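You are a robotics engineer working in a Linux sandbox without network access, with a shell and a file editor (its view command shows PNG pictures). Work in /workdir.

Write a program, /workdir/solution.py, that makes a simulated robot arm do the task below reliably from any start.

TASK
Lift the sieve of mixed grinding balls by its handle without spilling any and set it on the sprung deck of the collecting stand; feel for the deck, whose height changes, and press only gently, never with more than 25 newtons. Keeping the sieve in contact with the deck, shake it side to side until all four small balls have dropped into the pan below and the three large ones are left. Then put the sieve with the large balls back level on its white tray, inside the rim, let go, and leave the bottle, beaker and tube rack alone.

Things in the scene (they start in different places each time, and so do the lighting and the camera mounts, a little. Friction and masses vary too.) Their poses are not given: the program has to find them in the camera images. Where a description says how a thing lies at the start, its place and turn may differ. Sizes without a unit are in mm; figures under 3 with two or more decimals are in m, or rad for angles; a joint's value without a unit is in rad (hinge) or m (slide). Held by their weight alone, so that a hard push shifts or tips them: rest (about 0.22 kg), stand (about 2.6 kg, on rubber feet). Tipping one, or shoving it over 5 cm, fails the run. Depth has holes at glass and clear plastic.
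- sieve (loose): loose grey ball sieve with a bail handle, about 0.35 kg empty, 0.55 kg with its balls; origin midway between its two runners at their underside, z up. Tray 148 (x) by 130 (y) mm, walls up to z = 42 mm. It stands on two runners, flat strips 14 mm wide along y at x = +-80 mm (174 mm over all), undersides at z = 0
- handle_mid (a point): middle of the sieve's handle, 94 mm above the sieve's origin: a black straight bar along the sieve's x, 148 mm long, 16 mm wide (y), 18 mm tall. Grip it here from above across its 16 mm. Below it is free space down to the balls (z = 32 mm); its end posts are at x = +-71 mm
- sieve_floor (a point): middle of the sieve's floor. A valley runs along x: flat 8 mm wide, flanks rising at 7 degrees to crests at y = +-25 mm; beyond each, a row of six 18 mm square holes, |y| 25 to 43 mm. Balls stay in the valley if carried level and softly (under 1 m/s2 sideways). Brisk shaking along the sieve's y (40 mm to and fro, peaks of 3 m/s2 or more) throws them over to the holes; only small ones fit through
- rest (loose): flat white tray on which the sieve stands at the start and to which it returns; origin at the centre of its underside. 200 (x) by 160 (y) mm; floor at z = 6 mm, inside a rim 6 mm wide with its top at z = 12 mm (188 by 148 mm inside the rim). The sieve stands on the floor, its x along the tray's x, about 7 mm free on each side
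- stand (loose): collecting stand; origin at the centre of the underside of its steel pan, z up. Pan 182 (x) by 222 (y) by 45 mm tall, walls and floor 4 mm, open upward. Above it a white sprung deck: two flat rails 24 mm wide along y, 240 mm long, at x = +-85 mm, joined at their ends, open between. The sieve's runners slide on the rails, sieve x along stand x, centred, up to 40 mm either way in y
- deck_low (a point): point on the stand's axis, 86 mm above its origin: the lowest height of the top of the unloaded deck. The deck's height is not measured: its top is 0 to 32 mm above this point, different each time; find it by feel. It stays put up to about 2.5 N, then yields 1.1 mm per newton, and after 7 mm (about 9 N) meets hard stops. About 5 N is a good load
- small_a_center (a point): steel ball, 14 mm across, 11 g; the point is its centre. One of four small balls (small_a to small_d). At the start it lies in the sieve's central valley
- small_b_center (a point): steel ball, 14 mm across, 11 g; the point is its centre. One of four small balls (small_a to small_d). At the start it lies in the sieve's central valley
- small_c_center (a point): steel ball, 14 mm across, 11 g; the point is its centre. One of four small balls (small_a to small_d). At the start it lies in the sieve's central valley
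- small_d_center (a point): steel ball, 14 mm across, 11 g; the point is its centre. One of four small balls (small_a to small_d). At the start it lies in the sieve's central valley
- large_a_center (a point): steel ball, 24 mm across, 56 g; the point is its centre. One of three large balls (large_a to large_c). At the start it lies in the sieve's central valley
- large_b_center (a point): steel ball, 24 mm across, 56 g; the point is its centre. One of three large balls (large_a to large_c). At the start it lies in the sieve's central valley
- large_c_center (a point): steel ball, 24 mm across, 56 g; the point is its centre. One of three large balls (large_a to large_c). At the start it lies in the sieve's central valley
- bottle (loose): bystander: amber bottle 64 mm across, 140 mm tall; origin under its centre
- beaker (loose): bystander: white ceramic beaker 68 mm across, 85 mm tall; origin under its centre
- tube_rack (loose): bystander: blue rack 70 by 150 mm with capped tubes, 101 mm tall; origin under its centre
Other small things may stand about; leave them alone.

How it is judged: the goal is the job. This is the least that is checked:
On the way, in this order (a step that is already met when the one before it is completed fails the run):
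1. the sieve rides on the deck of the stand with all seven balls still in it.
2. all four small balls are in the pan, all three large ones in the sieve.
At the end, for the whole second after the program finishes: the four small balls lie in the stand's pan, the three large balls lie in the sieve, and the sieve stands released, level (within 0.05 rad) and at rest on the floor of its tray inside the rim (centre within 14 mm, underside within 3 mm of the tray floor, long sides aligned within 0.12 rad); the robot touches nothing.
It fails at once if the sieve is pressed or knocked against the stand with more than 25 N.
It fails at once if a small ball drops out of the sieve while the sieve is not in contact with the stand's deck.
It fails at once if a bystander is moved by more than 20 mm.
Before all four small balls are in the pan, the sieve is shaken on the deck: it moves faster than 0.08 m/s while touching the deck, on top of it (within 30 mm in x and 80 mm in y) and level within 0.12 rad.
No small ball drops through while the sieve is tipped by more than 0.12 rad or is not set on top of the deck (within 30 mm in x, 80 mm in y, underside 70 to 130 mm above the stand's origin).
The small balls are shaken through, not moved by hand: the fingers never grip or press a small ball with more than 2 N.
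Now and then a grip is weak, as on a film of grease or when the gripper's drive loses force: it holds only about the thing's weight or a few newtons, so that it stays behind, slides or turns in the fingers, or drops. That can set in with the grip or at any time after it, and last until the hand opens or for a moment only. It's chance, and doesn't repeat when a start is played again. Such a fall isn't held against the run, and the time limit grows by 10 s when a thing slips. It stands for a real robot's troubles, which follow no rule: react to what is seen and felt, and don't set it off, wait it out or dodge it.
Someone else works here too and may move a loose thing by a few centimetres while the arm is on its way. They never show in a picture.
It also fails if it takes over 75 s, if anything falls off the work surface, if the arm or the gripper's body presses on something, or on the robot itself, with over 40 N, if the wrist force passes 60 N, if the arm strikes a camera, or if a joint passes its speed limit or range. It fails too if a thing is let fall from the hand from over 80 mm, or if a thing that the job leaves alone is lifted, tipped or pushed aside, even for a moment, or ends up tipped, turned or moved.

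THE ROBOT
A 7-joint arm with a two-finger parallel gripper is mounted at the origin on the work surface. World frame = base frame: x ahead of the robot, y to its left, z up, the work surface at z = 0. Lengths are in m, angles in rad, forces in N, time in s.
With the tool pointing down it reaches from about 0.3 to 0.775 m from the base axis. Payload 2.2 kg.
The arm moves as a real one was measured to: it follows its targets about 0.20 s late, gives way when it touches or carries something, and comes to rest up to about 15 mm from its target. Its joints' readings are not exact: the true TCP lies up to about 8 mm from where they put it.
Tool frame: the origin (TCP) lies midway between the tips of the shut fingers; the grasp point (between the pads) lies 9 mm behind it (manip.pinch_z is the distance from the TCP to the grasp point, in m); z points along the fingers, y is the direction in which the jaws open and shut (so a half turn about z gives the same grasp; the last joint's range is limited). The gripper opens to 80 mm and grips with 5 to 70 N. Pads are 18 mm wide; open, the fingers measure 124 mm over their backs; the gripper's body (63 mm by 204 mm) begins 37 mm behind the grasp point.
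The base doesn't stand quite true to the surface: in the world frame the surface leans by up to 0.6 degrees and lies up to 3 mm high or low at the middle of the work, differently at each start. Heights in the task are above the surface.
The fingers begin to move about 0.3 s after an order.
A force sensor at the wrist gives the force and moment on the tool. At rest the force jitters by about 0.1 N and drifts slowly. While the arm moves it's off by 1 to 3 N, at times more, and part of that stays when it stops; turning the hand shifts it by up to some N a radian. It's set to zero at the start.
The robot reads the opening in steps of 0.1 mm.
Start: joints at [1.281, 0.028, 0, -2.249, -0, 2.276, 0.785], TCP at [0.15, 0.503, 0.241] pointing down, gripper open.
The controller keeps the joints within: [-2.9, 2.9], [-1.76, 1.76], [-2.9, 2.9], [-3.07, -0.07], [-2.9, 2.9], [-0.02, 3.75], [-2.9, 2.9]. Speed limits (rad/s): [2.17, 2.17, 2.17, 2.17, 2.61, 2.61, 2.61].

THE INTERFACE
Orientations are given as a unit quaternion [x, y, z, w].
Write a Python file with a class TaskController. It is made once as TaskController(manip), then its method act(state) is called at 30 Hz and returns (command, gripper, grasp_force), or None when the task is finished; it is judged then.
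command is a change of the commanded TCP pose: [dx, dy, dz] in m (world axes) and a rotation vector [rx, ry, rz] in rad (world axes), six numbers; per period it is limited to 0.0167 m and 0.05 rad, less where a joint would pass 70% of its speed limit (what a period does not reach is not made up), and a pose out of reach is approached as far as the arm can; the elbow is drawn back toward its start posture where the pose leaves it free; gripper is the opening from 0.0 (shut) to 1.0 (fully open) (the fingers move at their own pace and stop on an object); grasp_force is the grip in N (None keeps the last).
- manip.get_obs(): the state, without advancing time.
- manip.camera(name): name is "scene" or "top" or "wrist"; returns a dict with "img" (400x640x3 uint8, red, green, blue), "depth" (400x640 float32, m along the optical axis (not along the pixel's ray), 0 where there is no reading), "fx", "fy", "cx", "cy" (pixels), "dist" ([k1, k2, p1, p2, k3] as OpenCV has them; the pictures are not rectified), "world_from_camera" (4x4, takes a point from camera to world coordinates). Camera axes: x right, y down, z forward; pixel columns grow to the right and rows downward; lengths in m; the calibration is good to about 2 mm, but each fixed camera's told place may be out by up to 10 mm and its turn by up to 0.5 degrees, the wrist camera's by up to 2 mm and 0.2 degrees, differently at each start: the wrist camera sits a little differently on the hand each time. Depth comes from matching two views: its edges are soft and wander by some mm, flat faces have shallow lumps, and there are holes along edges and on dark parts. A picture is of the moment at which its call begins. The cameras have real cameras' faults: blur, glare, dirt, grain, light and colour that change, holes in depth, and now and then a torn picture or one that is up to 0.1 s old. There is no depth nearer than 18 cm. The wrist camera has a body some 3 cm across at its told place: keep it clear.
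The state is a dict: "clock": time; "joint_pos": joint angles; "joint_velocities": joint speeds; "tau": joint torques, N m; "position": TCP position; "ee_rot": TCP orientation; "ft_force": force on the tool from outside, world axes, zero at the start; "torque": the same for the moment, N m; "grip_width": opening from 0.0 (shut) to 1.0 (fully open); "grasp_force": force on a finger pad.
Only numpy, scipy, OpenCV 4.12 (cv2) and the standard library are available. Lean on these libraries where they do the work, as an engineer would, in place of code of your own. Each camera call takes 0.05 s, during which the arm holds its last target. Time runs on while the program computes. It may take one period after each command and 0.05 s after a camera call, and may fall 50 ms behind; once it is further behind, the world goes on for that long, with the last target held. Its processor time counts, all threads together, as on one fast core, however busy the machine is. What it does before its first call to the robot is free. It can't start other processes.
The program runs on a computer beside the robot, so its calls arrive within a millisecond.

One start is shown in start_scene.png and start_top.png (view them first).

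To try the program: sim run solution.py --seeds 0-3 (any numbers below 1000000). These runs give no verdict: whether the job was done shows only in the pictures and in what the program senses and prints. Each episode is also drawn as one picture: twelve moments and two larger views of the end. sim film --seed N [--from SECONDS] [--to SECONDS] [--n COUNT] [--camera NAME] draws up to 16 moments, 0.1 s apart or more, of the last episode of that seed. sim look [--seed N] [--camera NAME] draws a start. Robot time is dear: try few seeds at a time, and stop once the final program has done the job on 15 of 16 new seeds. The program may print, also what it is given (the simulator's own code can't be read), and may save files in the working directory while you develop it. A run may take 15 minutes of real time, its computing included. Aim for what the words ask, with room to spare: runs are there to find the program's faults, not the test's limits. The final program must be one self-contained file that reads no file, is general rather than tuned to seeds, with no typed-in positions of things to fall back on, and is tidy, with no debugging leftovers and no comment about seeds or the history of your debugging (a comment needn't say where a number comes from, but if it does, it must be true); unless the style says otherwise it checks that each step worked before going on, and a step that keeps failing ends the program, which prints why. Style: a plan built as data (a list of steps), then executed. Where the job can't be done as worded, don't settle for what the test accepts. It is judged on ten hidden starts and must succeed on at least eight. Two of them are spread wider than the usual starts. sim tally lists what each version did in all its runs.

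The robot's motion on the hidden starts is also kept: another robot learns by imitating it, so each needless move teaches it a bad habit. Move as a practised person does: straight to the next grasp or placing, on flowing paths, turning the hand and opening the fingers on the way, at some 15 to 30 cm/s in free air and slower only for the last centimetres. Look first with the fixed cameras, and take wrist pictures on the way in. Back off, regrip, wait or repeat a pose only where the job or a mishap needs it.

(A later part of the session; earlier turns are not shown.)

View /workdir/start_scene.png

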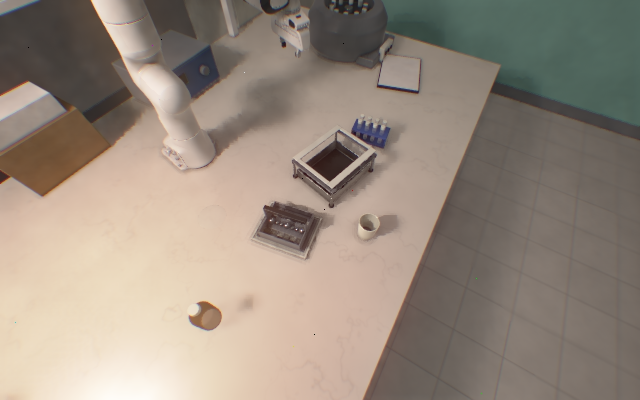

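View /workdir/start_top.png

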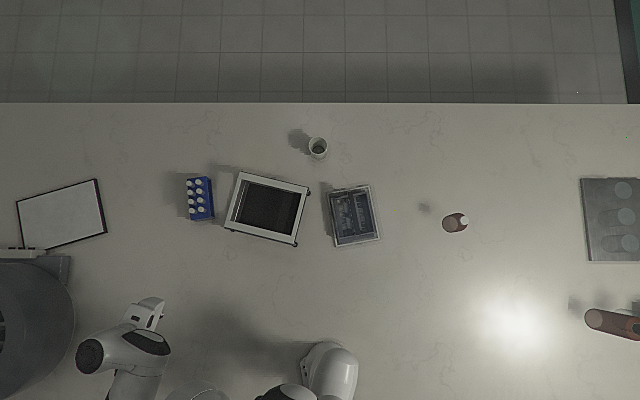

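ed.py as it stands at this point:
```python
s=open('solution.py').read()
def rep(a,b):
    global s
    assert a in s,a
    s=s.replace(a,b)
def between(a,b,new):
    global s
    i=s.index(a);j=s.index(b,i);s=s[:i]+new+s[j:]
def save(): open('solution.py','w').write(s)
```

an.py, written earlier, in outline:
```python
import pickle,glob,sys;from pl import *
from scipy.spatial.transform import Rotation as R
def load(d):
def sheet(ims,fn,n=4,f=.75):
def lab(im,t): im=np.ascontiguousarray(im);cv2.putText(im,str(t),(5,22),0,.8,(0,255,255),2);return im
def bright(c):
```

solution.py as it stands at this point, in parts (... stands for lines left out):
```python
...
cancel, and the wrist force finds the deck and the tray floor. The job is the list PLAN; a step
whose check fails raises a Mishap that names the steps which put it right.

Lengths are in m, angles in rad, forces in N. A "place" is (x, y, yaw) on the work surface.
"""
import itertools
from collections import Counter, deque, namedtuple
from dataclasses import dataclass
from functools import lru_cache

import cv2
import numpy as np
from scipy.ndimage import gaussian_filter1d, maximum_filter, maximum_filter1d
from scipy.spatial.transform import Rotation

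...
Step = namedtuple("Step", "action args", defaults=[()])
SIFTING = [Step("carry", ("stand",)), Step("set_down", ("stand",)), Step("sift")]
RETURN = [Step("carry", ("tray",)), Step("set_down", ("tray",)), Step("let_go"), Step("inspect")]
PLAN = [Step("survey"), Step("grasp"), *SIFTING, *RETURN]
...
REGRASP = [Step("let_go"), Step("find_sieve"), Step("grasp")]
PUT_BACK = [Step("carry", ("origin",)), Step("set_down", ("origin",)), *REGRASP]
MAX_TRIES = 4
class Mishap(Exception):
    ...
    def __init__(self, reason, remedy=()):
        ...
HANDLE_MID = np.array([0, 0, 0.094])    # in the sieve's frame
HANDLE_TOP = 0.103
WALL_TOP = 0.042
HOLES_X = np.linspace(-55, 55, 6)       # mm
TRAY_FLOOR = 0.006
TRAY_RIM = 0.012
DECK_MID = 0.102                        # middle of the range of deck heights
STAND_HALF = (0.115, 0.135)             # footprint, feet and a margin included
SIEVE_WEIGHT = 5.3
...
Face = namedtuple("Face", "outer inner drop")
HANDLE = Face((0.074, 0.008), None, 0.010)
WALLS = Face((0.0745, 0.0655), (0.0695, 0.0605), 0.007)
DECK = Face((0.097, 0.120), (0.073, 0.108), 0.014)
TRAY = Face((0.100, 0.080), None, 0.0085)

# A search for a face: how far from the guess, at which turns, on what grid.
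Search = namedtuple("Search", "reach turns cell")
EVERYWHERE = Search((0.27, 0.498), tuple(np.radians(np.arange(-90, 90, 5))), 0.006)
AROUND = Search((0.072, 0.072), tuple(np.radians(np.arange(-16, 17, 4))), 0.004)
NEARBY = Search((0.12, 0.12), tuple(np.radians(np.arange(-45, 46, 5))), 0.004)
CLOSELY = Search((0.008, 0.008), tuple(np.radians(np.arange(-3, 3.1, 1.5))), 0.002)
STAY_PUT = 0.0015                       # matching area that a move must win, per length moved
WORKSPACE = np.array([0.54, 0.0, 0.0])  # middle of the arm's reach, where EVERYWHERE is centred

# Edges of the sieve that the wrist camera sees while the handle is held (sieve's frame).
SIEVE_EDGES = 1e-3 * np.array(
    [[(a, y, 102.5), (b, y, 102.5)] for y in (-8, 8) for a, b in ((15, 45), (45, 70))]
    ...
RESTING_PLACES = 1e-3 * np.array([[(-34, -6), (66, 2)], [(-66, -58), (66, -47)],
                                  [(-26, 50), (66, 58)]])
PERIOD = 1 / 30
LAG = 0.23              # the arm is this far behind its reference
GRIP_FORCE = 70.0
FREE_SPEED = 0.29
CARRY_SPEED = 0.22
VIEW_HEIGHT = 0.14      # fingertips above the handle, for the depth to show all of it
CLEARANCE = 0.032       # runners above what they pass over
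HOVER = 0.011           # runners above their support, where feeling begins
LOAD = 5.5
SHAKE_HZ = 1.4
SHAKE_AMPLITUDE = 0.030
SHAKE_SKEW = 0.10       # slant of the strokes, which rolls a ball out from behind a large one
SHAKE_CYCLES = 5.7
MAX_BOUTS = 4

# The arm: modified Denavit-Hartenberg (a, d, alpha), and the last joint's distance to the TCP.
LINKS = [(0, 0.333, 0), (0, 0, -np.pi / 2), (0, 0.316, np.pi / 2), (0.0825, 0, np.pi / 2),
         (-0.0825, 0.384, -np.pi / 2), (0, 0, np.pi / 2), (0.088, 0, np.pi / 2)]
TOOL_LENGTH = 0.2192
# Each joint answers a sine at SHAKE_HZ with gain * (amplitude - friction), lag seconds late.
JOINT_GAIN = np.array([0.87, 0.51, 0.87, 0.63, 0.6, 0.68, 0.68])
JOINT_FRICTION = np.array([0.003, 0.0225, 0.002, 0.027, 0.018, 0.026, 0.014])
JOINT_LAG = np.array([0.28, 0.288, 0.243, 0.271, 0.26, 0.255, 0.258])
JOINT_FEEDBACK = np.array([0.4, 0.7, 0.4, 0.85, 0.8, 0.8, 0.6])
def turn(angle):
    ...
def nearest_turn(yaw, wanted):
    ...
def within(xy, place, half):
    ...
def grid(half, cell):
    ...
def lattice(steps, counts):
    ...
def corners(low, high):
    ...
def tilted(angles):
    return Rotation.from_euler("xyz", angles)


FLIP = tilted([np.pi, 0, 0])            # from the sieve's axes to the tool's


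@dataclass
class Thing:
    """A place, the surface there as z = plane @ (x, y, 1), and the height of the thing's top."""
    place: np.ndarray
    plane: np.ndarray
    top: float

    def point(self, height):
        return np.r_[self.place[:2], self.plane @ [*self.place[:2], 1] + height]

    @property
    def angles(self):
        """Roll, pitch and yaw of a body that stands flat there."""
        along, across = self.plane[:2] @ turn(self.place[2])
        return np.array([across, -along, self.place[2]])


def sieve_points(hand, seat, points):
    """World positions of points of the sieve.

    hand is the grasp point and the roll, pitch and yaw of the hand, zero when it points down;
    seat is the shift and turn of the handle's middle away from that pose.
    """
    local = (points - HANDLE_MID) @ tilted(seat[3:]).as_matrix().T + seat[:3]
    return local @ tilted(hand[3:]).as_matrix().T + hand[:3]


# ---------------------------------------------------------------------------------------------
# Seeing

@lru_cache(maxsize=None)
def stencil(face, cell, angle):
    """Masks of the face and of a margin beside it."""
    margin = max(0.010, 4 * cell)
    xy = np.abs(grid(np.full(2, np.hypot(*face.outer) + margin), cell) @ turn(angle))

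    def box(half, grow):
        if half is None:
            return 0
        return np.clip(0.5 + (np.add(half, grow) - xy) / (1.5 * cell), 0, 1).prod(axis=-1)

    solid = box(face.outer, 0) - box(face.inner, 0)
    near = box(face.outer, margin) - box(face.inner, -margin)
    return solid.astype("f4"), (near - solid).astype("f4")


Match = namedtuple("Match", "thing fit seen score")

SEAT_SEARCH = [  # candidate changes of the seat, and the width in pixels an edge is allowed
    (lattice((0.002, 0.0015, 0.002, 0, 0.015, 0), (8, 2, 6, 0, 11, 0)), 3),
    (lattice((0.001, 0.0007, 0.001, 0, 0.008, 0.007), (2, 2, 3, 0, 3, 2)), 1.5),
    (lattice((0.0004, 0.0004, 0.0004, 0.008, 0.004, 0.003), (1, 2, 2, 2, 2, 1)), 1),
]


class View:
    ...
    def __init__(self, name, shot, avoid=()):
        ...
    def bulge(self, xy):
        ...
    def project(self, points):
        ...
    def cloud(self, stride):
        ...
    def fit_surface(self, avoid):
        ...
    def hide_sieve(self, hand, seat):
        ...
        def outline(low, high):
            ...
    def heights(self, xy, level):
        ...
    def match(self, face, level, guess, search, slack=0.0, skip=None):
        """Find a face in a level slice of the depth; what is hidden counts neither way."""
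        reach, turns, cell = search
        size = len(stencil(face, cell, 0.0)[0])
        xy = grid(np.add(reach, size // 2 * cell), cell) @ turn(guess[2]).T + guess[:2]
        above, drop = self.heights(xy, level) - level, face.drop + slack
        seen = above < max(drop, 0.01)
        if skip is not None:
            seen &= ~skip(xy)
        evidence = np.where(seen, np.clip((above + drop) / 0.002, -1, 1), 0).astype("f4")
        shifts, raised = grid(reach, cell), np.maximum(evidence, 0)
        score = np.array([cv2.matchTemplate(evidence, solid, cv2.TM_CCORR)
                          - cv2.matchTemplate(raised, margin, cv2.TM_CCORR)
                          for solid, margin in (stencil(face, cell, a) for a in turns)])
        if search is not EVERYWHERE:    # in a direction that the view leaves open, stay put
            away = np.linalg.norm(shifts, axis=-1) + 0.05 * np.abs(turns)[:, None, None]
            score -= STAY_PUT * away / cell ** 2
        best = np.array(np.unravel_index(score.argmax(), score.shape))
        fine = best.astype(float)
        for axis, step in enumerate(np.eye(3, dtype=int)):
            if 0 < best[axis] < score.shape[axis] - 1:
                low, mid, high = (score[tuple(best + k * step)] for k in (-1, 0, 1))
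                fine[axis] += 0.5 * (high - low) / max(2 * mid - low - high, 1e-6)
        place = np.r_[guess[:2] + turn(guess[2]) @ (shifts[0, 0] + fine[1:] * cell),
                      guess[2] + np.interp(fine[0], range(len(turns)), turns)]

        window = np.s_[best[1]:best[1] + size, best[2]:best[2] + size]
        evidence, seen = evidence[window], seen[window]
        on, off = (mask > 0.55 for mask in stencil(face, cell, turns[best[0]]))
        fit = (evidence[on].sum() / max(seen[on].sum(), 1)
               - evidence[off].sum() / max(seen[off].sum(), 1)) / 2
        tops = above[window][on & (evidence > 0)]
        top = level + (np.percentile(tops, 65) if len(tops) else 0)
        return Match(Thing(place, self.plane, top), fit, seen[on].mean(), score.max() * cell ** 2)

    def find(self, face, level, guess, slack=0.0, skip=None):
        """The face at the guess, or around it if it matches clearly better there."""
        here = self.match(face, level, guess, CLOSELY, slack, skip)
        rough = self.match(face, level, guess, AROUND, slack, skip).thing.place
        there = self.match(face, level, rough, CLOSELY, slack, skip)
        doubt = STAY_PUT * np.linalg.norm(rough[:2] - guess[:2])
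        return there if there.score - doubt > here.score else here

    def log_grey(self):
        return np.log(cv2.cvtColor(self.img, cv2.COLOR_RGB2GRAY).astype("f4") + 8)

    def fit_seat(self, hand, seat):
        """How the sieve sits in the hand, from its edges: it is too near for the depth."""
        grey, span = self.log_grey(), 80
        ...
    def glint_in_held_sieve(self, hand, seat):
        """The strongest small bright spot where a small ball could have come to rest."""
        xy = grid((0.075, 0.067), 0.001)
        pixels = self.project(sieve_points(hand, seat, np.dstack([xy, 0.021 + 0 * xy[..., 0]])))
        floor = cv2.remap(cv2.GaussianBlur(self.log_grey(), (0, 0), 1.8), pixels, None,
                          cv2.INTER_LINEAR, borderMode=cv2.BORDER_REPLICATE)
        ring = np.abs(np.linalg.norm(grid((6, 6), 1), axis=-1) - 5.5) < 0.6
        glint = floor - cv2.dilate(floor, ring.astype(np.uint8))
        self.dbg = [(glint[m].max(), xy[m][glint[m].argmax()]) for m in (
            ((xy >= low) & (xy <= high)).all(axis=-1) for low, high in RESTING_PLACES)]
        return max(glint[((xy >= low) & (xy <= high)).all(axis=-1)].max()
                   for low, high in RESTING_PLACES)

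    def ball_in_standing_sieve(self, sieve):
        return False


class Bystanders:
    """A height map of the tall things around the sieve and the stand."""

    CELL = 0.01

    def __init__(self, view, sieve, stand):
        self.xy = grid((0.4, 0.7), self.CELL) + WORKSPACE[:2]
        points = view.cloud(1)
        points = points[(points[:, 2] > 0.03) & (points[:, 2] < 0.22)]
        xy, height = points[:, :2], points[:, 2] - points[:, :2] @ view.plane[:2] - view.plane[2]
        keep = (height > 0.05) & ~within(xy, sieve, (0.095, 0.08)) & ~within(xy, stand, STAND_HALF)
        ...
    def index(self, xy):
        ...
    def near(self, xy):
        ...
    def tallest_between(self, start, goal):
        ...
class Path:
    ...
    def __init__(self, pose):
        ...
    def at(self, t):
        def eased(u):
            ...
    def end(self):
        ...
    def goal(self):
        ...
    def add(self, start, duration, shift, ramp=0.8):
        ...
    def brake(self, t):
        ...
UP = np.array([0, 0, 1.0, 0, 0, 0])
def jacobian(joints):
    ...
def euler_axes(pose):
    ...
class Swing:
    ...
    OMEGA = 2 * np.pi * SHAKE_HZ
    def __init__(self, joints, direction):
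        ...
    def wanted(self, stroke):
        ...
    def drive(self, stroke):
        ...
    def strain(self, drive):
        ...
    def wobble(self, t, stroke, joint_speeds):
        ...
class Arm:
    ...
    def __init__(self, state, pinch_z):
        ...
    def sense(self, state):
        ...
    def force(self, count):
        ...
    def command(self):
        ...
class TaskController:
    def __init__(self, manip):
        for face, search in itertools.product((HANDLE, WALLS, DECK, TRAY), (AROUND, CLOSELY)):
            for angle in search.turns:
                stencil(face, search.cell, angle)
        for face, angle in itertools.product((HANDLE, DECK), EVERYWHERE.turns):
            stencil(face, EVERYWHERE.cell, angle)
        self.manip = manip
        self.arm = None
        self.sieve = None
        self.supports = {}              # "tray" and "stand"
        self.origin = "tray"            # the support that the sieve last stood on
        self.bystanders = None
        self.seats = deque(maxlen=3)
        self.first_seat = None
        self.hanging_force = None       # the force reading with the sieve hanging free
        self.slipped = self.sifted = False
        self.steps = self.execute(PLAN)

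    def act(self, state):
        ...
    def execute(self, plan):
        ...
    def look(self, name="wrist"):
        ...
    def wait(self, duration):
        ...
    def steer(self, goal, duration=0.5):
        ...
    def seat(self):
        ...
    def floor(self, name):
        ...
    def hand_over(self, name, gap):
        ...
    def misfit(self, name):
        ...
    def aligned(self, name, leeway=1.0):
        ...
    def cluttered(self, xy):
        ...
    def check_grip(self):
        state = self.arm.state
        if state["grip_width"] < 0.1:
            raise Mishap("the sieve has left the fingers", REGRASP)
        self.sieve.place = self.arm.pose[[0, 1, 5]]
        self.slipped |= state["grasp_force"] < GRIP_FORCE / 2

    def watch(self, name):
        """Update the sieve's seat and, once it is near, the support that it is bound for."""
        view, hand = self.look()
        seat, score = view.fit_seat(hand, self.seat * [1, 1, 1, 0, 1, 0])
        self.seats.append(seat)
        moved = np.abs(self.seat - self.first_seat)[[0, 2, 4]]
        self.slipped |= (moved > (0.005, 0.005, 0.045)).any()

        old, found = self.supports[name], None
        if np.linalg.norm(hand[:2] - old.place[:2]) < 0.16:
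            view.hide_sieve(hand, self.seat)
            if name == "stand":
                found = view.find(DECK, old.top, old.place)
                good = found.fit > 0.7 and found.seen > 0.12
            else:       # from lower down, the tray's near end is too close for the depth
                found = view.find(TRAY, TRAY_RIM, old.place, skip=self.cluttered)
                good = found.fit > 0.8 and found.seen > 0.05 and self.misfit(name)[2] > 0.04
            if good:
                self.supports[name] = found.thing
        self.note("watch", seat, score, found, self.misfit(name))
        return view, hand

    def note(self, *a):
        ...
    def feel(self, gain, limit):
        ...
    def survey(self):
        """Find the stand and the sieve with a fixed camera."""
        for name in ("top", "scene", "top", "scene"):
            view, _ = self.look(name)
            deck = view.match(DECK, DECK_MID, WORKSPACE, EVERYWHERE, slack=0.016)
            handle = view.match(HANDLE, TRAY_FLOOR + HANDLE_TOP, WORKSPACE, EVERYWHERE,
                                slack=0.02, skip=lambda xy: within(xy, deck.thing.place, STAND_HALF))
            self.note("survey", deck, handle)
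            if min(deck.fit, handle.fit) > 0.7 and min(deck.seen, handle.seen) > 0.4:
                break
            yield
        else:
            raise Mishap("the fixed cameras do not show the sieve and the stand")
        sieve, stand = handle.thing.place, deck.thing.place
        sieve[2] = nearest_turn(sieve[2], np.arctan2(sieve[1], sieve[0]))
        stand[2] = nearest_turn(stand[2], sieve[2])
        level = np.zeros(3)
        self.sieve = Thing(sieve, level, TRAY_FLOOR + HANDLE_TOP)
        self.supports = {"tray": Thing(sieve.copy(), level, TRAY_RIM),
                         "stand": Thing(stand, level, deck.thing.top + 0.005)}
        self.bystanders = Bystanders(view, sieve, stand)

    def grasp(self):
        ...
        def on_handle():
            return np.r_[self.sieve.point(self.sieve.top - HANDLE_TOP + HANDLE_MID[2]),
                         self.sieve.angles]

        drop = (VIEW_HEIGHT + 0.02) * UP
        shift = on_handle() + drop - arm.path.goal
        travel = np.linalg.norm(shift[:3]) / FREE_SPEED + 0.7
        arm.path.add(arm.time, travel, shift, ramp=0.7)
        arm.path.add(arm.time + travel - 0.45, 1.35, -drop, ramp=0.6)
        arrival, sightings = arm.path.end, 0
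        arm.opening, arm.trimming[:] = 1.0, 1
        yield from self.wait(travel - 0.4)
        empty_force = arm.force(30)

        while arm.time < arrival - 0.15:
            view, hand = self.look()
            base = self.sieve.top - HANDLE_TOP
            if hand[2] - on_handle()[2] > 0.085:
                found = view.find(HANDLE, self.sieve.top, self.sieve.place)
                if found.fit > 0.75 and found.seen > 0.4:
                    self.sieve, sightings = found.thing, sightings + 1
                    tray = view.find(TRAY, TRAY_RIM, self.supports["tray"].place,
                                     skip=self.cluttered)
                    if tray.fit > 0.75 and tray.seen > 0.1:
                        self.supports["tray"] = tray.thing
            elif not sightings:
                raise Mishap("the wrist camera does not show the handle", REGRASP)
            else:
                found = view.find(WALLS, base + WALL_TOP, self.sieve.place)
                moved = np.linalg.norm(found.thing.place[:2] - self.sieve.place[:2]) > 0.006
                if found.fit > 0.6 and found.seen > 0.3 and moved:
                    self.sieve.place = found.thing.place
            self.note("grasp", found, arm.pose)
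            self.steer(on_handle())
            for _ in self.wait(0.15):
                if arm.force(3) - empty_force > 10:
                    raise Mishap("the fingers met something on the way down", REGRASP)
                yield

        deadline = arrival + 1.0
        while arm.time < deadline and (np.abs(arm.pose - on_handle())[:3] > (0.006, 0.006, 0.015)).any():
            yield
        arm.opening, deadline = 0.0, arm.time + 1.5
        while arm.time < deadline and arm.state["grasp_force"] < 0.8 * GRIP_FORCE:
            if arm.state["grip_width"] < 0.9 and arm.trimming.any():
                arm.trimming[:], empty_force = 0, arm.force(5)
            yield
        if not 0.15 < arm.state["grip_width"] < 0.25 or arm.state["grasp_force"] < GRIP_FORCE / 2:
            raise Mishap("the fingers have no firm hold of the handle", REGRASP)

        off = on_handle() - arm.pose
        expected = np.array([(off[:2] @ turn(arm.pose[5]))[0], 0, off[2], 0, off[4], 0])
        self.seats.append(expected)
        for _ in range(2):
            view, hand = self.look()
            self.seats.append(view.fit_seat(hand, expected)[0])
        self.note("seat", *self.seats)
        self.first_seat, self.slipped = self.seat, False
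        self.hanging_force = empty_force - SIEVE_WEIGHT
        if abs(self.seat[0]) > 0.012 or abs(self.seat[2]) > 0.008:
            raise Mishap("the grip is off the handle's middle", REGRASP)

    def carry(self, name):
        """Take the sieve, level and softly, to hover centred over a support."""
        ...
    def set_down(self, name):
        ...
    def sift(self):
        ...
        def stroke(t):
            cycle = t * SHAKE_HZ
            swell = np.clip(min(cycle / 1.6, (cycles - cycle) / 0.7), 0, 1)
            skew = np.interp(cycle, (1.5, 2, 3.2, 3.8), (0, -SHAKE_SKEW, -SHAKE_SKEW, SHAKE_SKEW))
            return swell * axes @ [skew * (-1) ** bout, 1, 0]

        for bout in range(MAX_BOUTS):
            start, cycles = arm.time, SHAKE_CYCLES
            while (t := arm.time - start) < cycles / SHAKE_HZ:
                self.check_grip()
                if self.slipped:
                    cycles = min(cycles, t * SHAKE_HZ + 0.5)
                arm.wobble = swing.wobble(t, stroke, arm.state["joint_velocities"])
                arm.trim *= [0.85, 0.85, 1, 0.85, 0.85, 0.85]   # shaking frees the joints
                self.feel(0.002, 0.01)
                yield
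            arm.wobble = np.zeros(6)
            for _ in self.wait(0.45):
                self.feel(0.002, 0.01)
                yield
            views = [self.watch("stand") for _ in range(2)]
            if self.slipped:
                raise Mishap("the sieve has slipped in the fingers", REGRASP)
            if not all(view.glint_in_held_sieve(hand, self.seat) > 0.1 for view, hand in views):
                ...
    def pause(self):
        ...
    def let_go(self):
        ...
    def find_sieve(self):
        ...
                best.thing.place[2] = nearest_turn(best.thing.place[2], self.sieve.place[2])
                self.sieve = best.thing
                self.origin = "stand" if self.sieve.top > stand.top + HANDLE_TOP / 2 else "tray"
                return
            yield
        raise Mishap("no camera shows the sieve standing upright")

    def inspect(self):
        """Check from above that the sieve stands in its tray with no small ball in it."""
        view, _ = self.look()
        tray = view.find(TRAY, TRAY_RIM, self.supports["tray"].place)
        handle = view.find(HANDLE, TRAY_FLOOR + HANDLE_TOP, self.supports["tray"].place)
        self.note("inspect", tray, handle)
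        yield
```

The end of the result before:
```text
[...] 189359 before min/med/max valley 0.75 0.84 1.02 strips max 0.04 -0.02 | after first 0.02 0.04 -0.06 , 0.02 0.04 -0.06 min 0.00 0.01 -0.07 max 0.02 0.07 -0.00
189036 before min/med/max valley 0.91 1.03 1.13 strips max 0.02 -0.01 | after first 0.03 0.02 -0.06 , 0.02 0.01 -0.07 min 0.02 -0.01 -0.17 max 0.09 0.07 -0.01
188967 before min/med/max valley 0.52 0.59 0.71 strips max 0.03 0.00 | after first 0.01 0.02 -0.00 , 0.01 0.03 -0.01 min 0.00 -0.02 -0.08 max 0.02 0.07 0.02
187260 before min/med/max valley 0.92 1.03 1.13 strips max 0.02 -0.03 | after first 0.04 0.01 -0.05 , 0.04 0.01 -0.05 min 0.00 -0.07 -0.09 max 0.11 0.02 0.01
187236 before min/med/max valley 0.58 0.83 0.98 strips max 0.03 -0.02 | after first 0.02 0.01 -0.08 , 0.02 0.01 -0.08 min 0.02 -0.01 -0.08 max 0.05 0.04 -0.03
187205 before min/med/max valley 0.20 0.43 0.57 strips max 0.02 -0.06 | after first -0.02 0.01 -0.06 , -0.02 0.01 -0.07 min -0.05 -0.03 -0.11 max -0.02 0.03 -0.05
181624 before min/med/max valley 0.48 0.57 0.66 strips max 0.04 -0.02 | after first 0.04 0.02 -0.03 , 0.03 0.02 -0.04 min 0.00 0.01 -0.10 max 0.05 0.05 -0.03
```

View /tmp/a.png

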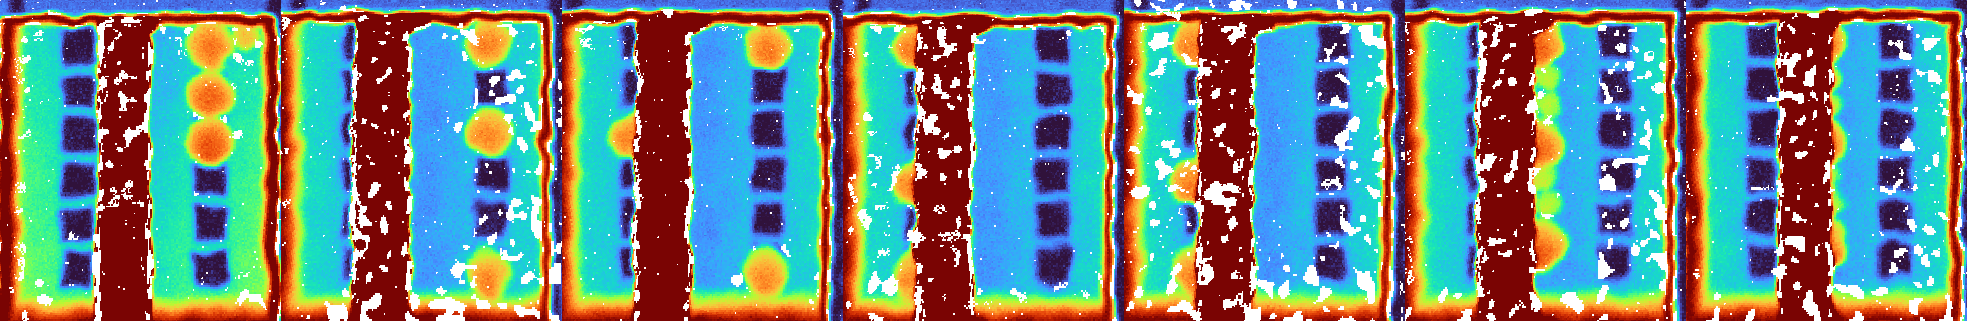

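```bash
cd /workdir; python3 - <<'E'
from ed import *
between('@dataclass','def sieve_points','''class Thing:
    """Where a thing stands: the median of its latest sightings, or a first rough guess.

    ground is the world height of the surface there, slope its gradient, and top the height of
    the thing's top face above it.
    """

    def __init__(self, place, ground, slope, top):
        self.place, self.ground, self.slope, self.top = place, ground, slope, top
        self.sightings = deque(maxlen=3)

    def update(self, other):
        self.sightings.append(np.r_[other.place, other.ground, other.slope, other.top])
        middle = np.median(self.sightings, axis=0)
        self.place, self.ground, self.slope, self.top = middle[:3], middle[3], middle[4:6], middle[6]

    def point(self, height):
        return np.r_[self.place[:2], self.ground + height]

    @property
    def angles(self):
        """Roll, pitch and yaw of a body that stands flat there."""
        along, across = self.slope @ turn(self.place[2])
        return np.array([across, -along, self.place[2]])


''')
rep('from dataclasses import dataclass\n','')
between('def stencil(','Match = ','''def stencils(face, search):
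    """For each turn of a search, masks of the face and of a margin beside it."""
    cell = search.cell
    margin = max(0.010, 4 * cell)
    half = np.max([np.abs(turn(a)) @ np.add(face.outer, margin) for a in search.turns], axis=0)

    def box(xy, size, grow):
        if size is None:
            return 0
        return np.clip(0.5 + (np.add(size, grow) - np.abs(xy)) / (1.5 * cell), 0, 1).prod(axis=-1)

    masks = []
    for xy in (grid(half, cell) @ turn(angle) for angle in search.turns):
        solid = box(xy, face.outer, 0) - box(xy, face.inner, 0)
        near = box(xy, face.outer, margin) - box(xy, face.inner, -margin)
        masks.append((solid, near - solid))
    return np.array(masks, "f4")


''')
rep('''        size = len(stencil(face, cell, 0.0)[0])
        xy = grid(np.add(reach, size // 2 * cell), cell)''','''        masks = stencils(face, search)
        size = np.array(masks.shape[2:])
        xy = grid(reach + size // 2 * cell, cell)''')
rep('for solid, margin in (stencil(face, cell, a) for a in turns)])','for solid, margin in masks])')
rep('best[1]:best[1] + size, best[2]:best[2] + size]','best[1]:best[1] + size[0], best[2]:best[2] + size[1]]')
rep('on, off = (mask > 0.55 for mask in stencil(face, cell, turns[best[0]]))','on, off = masks[best[0]] > 0.55')
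rep('return Match(Thing(place, self.plane, top), fit,','thing = Thing(place, self.plane @ [*place[:2], 1], self.plane[:2], top)\n        return Match(thing, fit,')
between('        here = self.match(face','    def log_grey','''        here = self.match(face, level, guess, CLOSELY, slack, skip)
        rough = self.match(face, level, guess, AROUND, slack, skip).thing.place
        if (np.abs(rough - here.thing.place) < (0.005, 0.005, 0.05)).all():
            return here
        there = self.match(face, level, rough, CLOSELY, slack, skip)
        doubt = STAY_PUT * np.linalg.norm(rough[:2] - guess[:2])
        return there if there.score - doubt > here.score else here

''')
between('        for face, search in itertools','        self.manip =','''        for face, search in itertools.product((HANDLE, WALLS, DECK, TRAY),
                                              (EVERYWHERE, NEARBY, AROUND, CLOSELY)):
            stencils(face, search)      # computing is free before the first call to the robot
''')
between('        level = np.zeros(3)','        self.bystanders = B','''        flat = np.zeros(2)
        self.sieve = Thing(sieve, 0.0, flat, TRAY_FLOOR + HANDLE_TOP)
        self.supports = {"tray": Thing(sieve.copy(), 0.0, flat, TRAY_RIM),
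                         "stand": Thing(stand, 0.0, flat, deck.thing.top + 0.005)}
''')
rep('self.supports[name] = found.thing','old.update(found.thing)')
rep('''                    self.sieve, sightings = found.thing, sightings + 1
''','''                    self.sieve.update(found.thing)
''')
rep('self.supports["tray"] = tray.thing','self.supports["tray"].update(tray.thing)')
rep('elif not sightings:','elif not self.sieve.sightings:')
rep('arrival, sightings = arm.path.end, 0','arrival = arm.path.end')
rep('while arm.time < arrival - 0.15:','while arm.time < arrival - 0.3:')
rep('(0.006, 0.006, 0.015)','(0.007, 0.007, 0.04)')
rep('''            self.steer(on_handle())
''','''            self.steer(on_handle())
            arm.opening = 0.8
''')
rep('arm.state["grip_width"] < 0.9 and','arm.state["grip_width"] < 0.35 and')
rep('''        self.slipped |= state["grasp_force"] < GRIP_FORCE / 2''','''        if state["grasp_force"] > GRIP_FORCE / 2:
            self.last_firm = self.arm.time
        self.slipped |= self.arm.time - self.last_firm > 0.15''')
rep('self.first_seat, self.slipped = self.seat, False','self.first_seat, self.last_firm, self.slipped = self.seat, arm.time, False')
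rep('        self.first_seat = None\n','        self.first_seat = None\n        self.last_firm = None           # when the pads last pressed as hard as told\n')
between('        self.dbg =','        return max(glint','')
rep('self.seat) > 0.1 for','self.seat) > GLINT for')
rep('MAX_BOUTS = 4','MAX_BOUTS = 3\nGLINT = 0.13            # log brightness by which a ball\'s highlight beats all around it')
rep('''    def ball_in_standing_sieve(self, sieve):
        return False
''','''    def ball_in_standing_sieve(self, sieve):
        """Whether the depth shows a bump of a small ball's height in the valley or the strips."""
        base, xy = sieve.top - HANDLE_TOP, grid((0.063, 0.066), 0.001)
        height = self.heights(xy @ turn(sieve.place[2]).T + sieve.place[:2], base + 0.022) - base
        taller = cv2.dilate((height > 0.0275).astype(np.uint8), np.ones((9, 9), np.uint8))
        off_middle = np.abs(xy[..., 1])
        bump = (height > 0.019) & (taller == 0) & ((off_middle < 0.007)
                                                   | (np.abs(off_middle - 0.052) < 0.0035))
        return cv2.morphologyEx(bump.astype(np.uint8), cv2.MORPH_OPEN, np.ones((2, 2))).sum() > 14
''')
s_=None
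between('    def inspect','        self.note("inspect"','''    def inspect(self):
        """Check from above that the sieve stands in its tray with no small ball in it."""
        tray = self.supports["tray"]
        for _ in range(3):
            view, _ = self.look()
            found = view.find(TRAY, TRAY_RIM, tray.place, skip=self.cluttered)
            handle = view.find(HANDLE, TRAY_FLOOR + HANDLE_TOP, self.sieve.place)
            if found.fit > 0.75 and found.seen > 0.1:
                tray.sightings.clear()
                tray.update(found.thing)
            sieve = handle.thing
            off = np.r_[(sieve.place - tray.place)[:2] @ turn(tray.place[2]),
                        sieve.place[2] - tray.place[2], sieve.top - HANDLE_TOP - TRAY_FLOOR]
            seated = handle.fit > 0.7 and (np.abs(off) < (0.010, 0.013, 0.09, 0.0022)).all()
            ball = handle.fit > 0.7 and view.ball_in_standing_sieve(sieve)
''')
rep('''        self.note("inspect", tray, handle)
        yield
''','''            self.note("inspect", found, handle, off, ball)
            if seated and not ball:
                return
            yield
        self.sifted = not ball
        raise Mishap("a small ball is still in the sieve" if ball
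                     else "the sieve does not stand in its tray", REGRASP[1:])
''')
rep('''            if not all(view.glint''','''            self.note("glint", [view.glint_in_held_sieve(hand, self.seat) for view, hand in views])
            if not all(view.glint''')
rep('self.sieve.place = self.arm.pose[[0, 1, 5]]','self.sieve.place = self.arm.pose[[0, 1, 5]]')
save()
E
python3 - <<'E'
from an import *;from solution import *
import time,cProfile,pstats
for dn,ts in(('174771',[99]),('174594',[99]),('189359',[99,11.2]),('188967',[99]),('187205',[99]),('187260',[99]),('189036',[99]),('187236',[99]),('181624',[99])):
  log,pics=load(dn)
  for t in ts:
    n,o,c=min(pics,key=lambda p:abs(p[1]['clock']-t));v=View(n,c);hand=Arm(o,.0088).pose
    m=v.find(HANDLE,.109,hand[[0,1,5]]);print(dn,t,v.ball_in_standing_sieve(m.thing),m.thing.top)
n,o,c=min(pics,key=lambda p:abs(p[1]['clock']-9));hand=Arm(o,.0088).pose
def f():
    v=View(n,c);s,_=v.fit_seat(hand,np.zeros(6));v.hide_sieve(hand,s);v.find(DECK,.103,np.array([.519,-.065,-.2]))
f();cProfile.run('for i in range(10): f()','/tmp/p');pstats.Stats('/tmp/p').sort_stats('cumtime').print_stats(14)
E
```

```text
174771 99 True 0.11257488
174594 99 False 0.108784355
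189359 99 False 0.109187745
189359 11.2 True 0.10932888
188967 99 False 0.10945734
187205 99 False 0.10902851
187260 99 False 0.1087056
189036 99 False 0.10872039
187236 99 False 0.109265074
181624 99 False 0.10899325
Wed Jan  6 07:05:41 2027    /tmp/p

         22953 function calls in 0.739 seconds

   Ordered by: cumulative time
   List reduced from 207 to 14 due to restriction <14>

   ncalls  tottime  percall  cumtime  percall filename:lineno(function)
        1    0.000    0.000    0.739    0.739 {built-in method builtins.exec}
        1    0.000    0.000    0.738    0.738 <string>:1(<module>)
       10    0.001    0.000    0.738    0.074 <stdin>:9(f)
       10    0.001    0.000    0.391    0.039 /workdir/solution.py:327(find)
       20    0.026    0.001    0.390    0.020 /workdir/solution.py:290(match)
      280    0.293    0.001    0.293    0.001 {matchTemplate}
       10    0.127    0.013    0.285    0.029 /workdir/solution.py:340(fit_seat)
       10    0.019    0.002    0.044    0.004 /workdir/solution.py:227(__init__)
      860    0.041    0.000    0.041    0.000 {method 'reduce' of 'numpy.ufunc' objects}
       50    0.040    0.001    0.040    0.001 {remap}
      310    0.021    0.000    0.038    0.000 /workdir/solution.py:247(project)
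       20    0.002    0.000    0.036    0.002 /workdir/solution.py:284(heights)
      290    0.008    0.000    0.026    0.000 /workdir/solution.py:180(sieve_points)
       10    0.005    0.001    0.024    0.002 /workdir/solution.py:256(fit_surface)
```

```bash
cd /workdir; python3 - <<'E'
from ed import *
rep('(0.002, 0.0015, 0.002, 0, 0.015, 0), (8, 2, 6, 0, 11, 0)','(0.002, 0.0015, 0.002, 0, 0.015, 0), (8, 1, 5, 0, 9, 0)')
rep('np.arange(-16, 17, 4)','np.arange(-12, 13, 4)')
save()
E
cat > ends.py <<'E'
import cv2,sys,glob,numpy as np,os
ims=[]
for s in sys.argv[1:]:
    f=max(glob.glob(f'pics/film_*_{s}.png'),key=os.path.getmtime);im=cv2.imread(f)[675:]
    w=im[:350,60:420];t=cv2.resize(im[130:330,740:1090],(612,350),interpolation=cv2.INTER_CUBIC)
    n=lambda a:np.clip(a*(235/np.percentile(a,97)),0,255).astype(np.uint8)
    im=np.hstack([n(w),n(t)]);cv2.putText(im,s,(5,30),0,1,(0,0,255),2);ims.append(im)
if len(ims)%2: ims.append(ims[0]*0)
cv2.imwrite('/tmp/c.png',np.vstack([np.hstack(ims[i:i+2]) for i in range(0,len(ims),2)]))
E
cat > go.sh <<'E'
cat solution.py hook.py $2 > dev.py; sim run dev.py --seeds $1 | grep -v drawn | while IFS= read -r l; do echo "$l" | sed 's/(forces smoothed.*limit)//'; case "$l" in *data/run_*) grep -E "survey|seat|down|glint|inspect|find" $l/notes | cut -c1-200 | sed 's/^/      /';; esac; done
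E
bash go.sh 7-12; python3 ends.py 7 8 9 10 11 12
```

View /tmp/c.png

```text
seed 7: ran (24.54 s, 0.74 s of it while the program computed)
  peaks : {'wrist_N': 7.68, 'joint_speed': 0.33}
  printed:
    Done: the small balls are sifted out and the sieve is back on its tray.
    /workdir/data/run_192462_879
      0.05 survey <[482 116 164] top 85.3 fit 0.71 seen 0.88> <[521 -264 -174] top 99.3 fit 0.83 seen 0.90>
      5.34 seat [-1.7 0.0 3.3 0.0 -1.1 0.0] [-3.3 0.0 2.7 -8.0 -4.1 -4.0] [-3.3 0.0 2.7 -8.0 -4.1 -4.0]
      11.07 down [-0.1 0.5 -3.0 -7.5] [103 338 46] -5.93
      15.78 glint [np.float32(0.02402258), np.float32(0.023195744)]
      21.27 down [0.0 0.6 -0.3 8.6] [34 267 -76] -5.33
      23.12 inspect <[525 -273 -103] top 15.7 fit 0.92 seen 0.56> <[526 -275 -97] top 109.5 fit 0.99 seen 0.90> [1.6 -1.9 5.5 0.5] False
seed 8: ran (24.28 s, 0.07 s of it while the program computed)
  peaks : {'wrist_N': 7.86, 'joint_speed': 0.29}
  printed:
    Done: the small balls are sifted out and the sieve is back on its tray.
    /workdir/data/run_192493_882
      0.05 survey <[580 -292 -77] top 104.1 fit 0.86 seen 0.88> <[513 247 156] top 99.2 fit 0.85 seen 0.70>
      3.93 seat [0.1 0.0 -0.0 0.0 -1.5 0.0] [-2.9 0.1 -1.8 -8.0 -0.5 0.0] [-2.9 0.1 -1.8 -8.0 -0.5 0.0]
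      10.00 down [-0.3 -0.0 -4.2 0.9] [178 187 -22] -5.19
      14.67 glint [np.float32(0.03913665), np.float32(0.047112465)]
      21.10 down [0.8 0.2 -2.1 -11.1] [30 412 2.9] -4.61
      22.92 inspect <[524 258 172] top 15.7 fit 0.93 seen 0.58> <[529 257 161] top 108.8 fit 0.99 seen 0.99> [4.2 -1.5 -11.3 -0.2] False
seed 9: ran (24.27 s, 0.17 s of it while the program computed)
  peaks : {'wrist_N': 7.12, 'joint_speed': 0.37}; upsets: ['stand was moved 22 mm at 8.7 s']
  printed:
    Done: the small balls are sifted out and the sieve is back on its tray.
    /workdir/data/run_192397_880
      0.05 survey <[457 52 205] top 92.3 fit 0.82 seen 0.79> <[610 -215 120] top 98.4 fit 0.91 seen 0.84>
      5.36 seat [-2.0 0.0 3.1 0.0 0.6 0.0] [-3.6 -1.5 2.5 -8.0 -2.4 -4.0] [-3.6 -1.5 2.5 -8.0 -2.4 -4.0]
      11.16 down [-0.5 -0.5 -2.9 0.1] [211 394 91] -5.42
      15.82 glint [np.float32(0.060201645), np.float32(0.06272793)]
      21.01 down [0.8 0.9 -0.9 3.1] [101 308 -26] -4.70
      22.86 inspect <[614 -234 168] top 15.8 fit 0.95 seen 0.56> <[618 -235 170] top 109.1 fit 1.00 seen 0.97> [3.2 -1.5 2.4 0.1] False
seed 10: ran (22.34 s, 0.16 s of it while the program computed)
  peaks : {'wrist_N': 7.68, 'joint_speed': 0.29}
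  printed:
    Done: the small balls are sifted out and the sieve is back on its tray.
    /workdir/data/run_192329_881
      0.05 survey <[462 -111 163] top 99.5 fit 0.89 seen 0.89> <[615 185 -195] top 97.2 fit 0.82 seen 0.77>
      4.37 seat [-0.2 0.0 2.0 0.0 -3.8 0.0] [-3.2 0.0 1.8 0.0 -5.8 4.0] [-3.2 0.0 1.8 0.0 -5.8 4.0]
      9.07 down [-1.3 -0.2 -2.9 -1.6] [265 376 33] -5.51
      13.73 glint [np.float32(0.03699398), np.float32(0.037634373)]
      19.08 down [0.4 -0.9 -1.0 -0.6] [-6.6 282 32] -4.65
      20.93 inspect <[621 181 -146] top 16.1 fit 0.96 seen 0.55> <[625 177 -143] top 109.2 fit 1.00 seen 0.99> [4.5 -3.6 2.4 0.2] False
seed 11: ran (22.42 s, 0.13 s of it while the program computed)
  peaks : {'wrist_N': 6.81, 'joint_speed': 0.27}
  printed:
    Done: the small balls are sifted out and the sieve is back on its tray.
    /workdir/data/run_193040_697
      0.05 survey <[428 -251 -173] top 91.4 fit 0.85 seen 0.90> <[511 71 -272] top 97.4 fit 0.73 seen 0.83>
      4.37 seat [-0.7 0.0 1.9 0.0 -3.8 0.0] [-4.7 -1.1 -1.5 -8.0 -7.8 7.0] [-4.3 -1.1 -0.3 -8.0 0.2 4.0]
      9.07 down [0.1 0.8 -4.2 -8.3] [221 207 55] -4.91
      13.73 glint [np.float32(0.024369717), np.float32(0.027318478)]
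      19.20 down [0.6 -0.3 -3.4 -7.1] [178 258 62] -4.30
      21.05 inspect <[534 69 -207] top 15.7 fit 0.96 seen 0.56> <[536 67 -212] top 108.6 fit 0.98 seen 0.99> [2.8 -1.1 -5.3 -0.4] False
seed 12: ran (22.37 s, 0.17 s of it while the program computed)
  peaks : {'wrist_N': 8.16, 'joint_speed': 0.27}
  printed:
    Done: the small balls are sifted out and the sieve is back on its tray.
    /workdir/data/run_193128_995
      0.05 survey <[598 113 -205] top 99.2 fit 0.89 seen 0.85> <[495 -119 -200] top 97.1 fit 0.91 seen 0.72>
      4.88 seat [-1.0 0.0 2.2 0.0 -2.0 0.0] [-3.6 -0.3 1.0 0.0 -6.0 4.0] [-3.6 -0.3 1.2 0.0 -6.0 0.0]
      9.27 down [-0.6 -0.9 -3.0 -4.4] [-75 174 43] -5.62
      13.93 glint [np.float32(0.030590534), np.float32(0.033692837)]
      19.18 down [0.5 0.7 -0.4 3.6] [10.8 457 -46] -5.46
      21.00 inspect <[503 -132 -128] top 15.7 fit 0.91 seen 0.53> <[505 -132 -124] top 109.6 fit 1.00 seen 0.83> [2.3 -0.2 3.1 0.6] False
6 run
```

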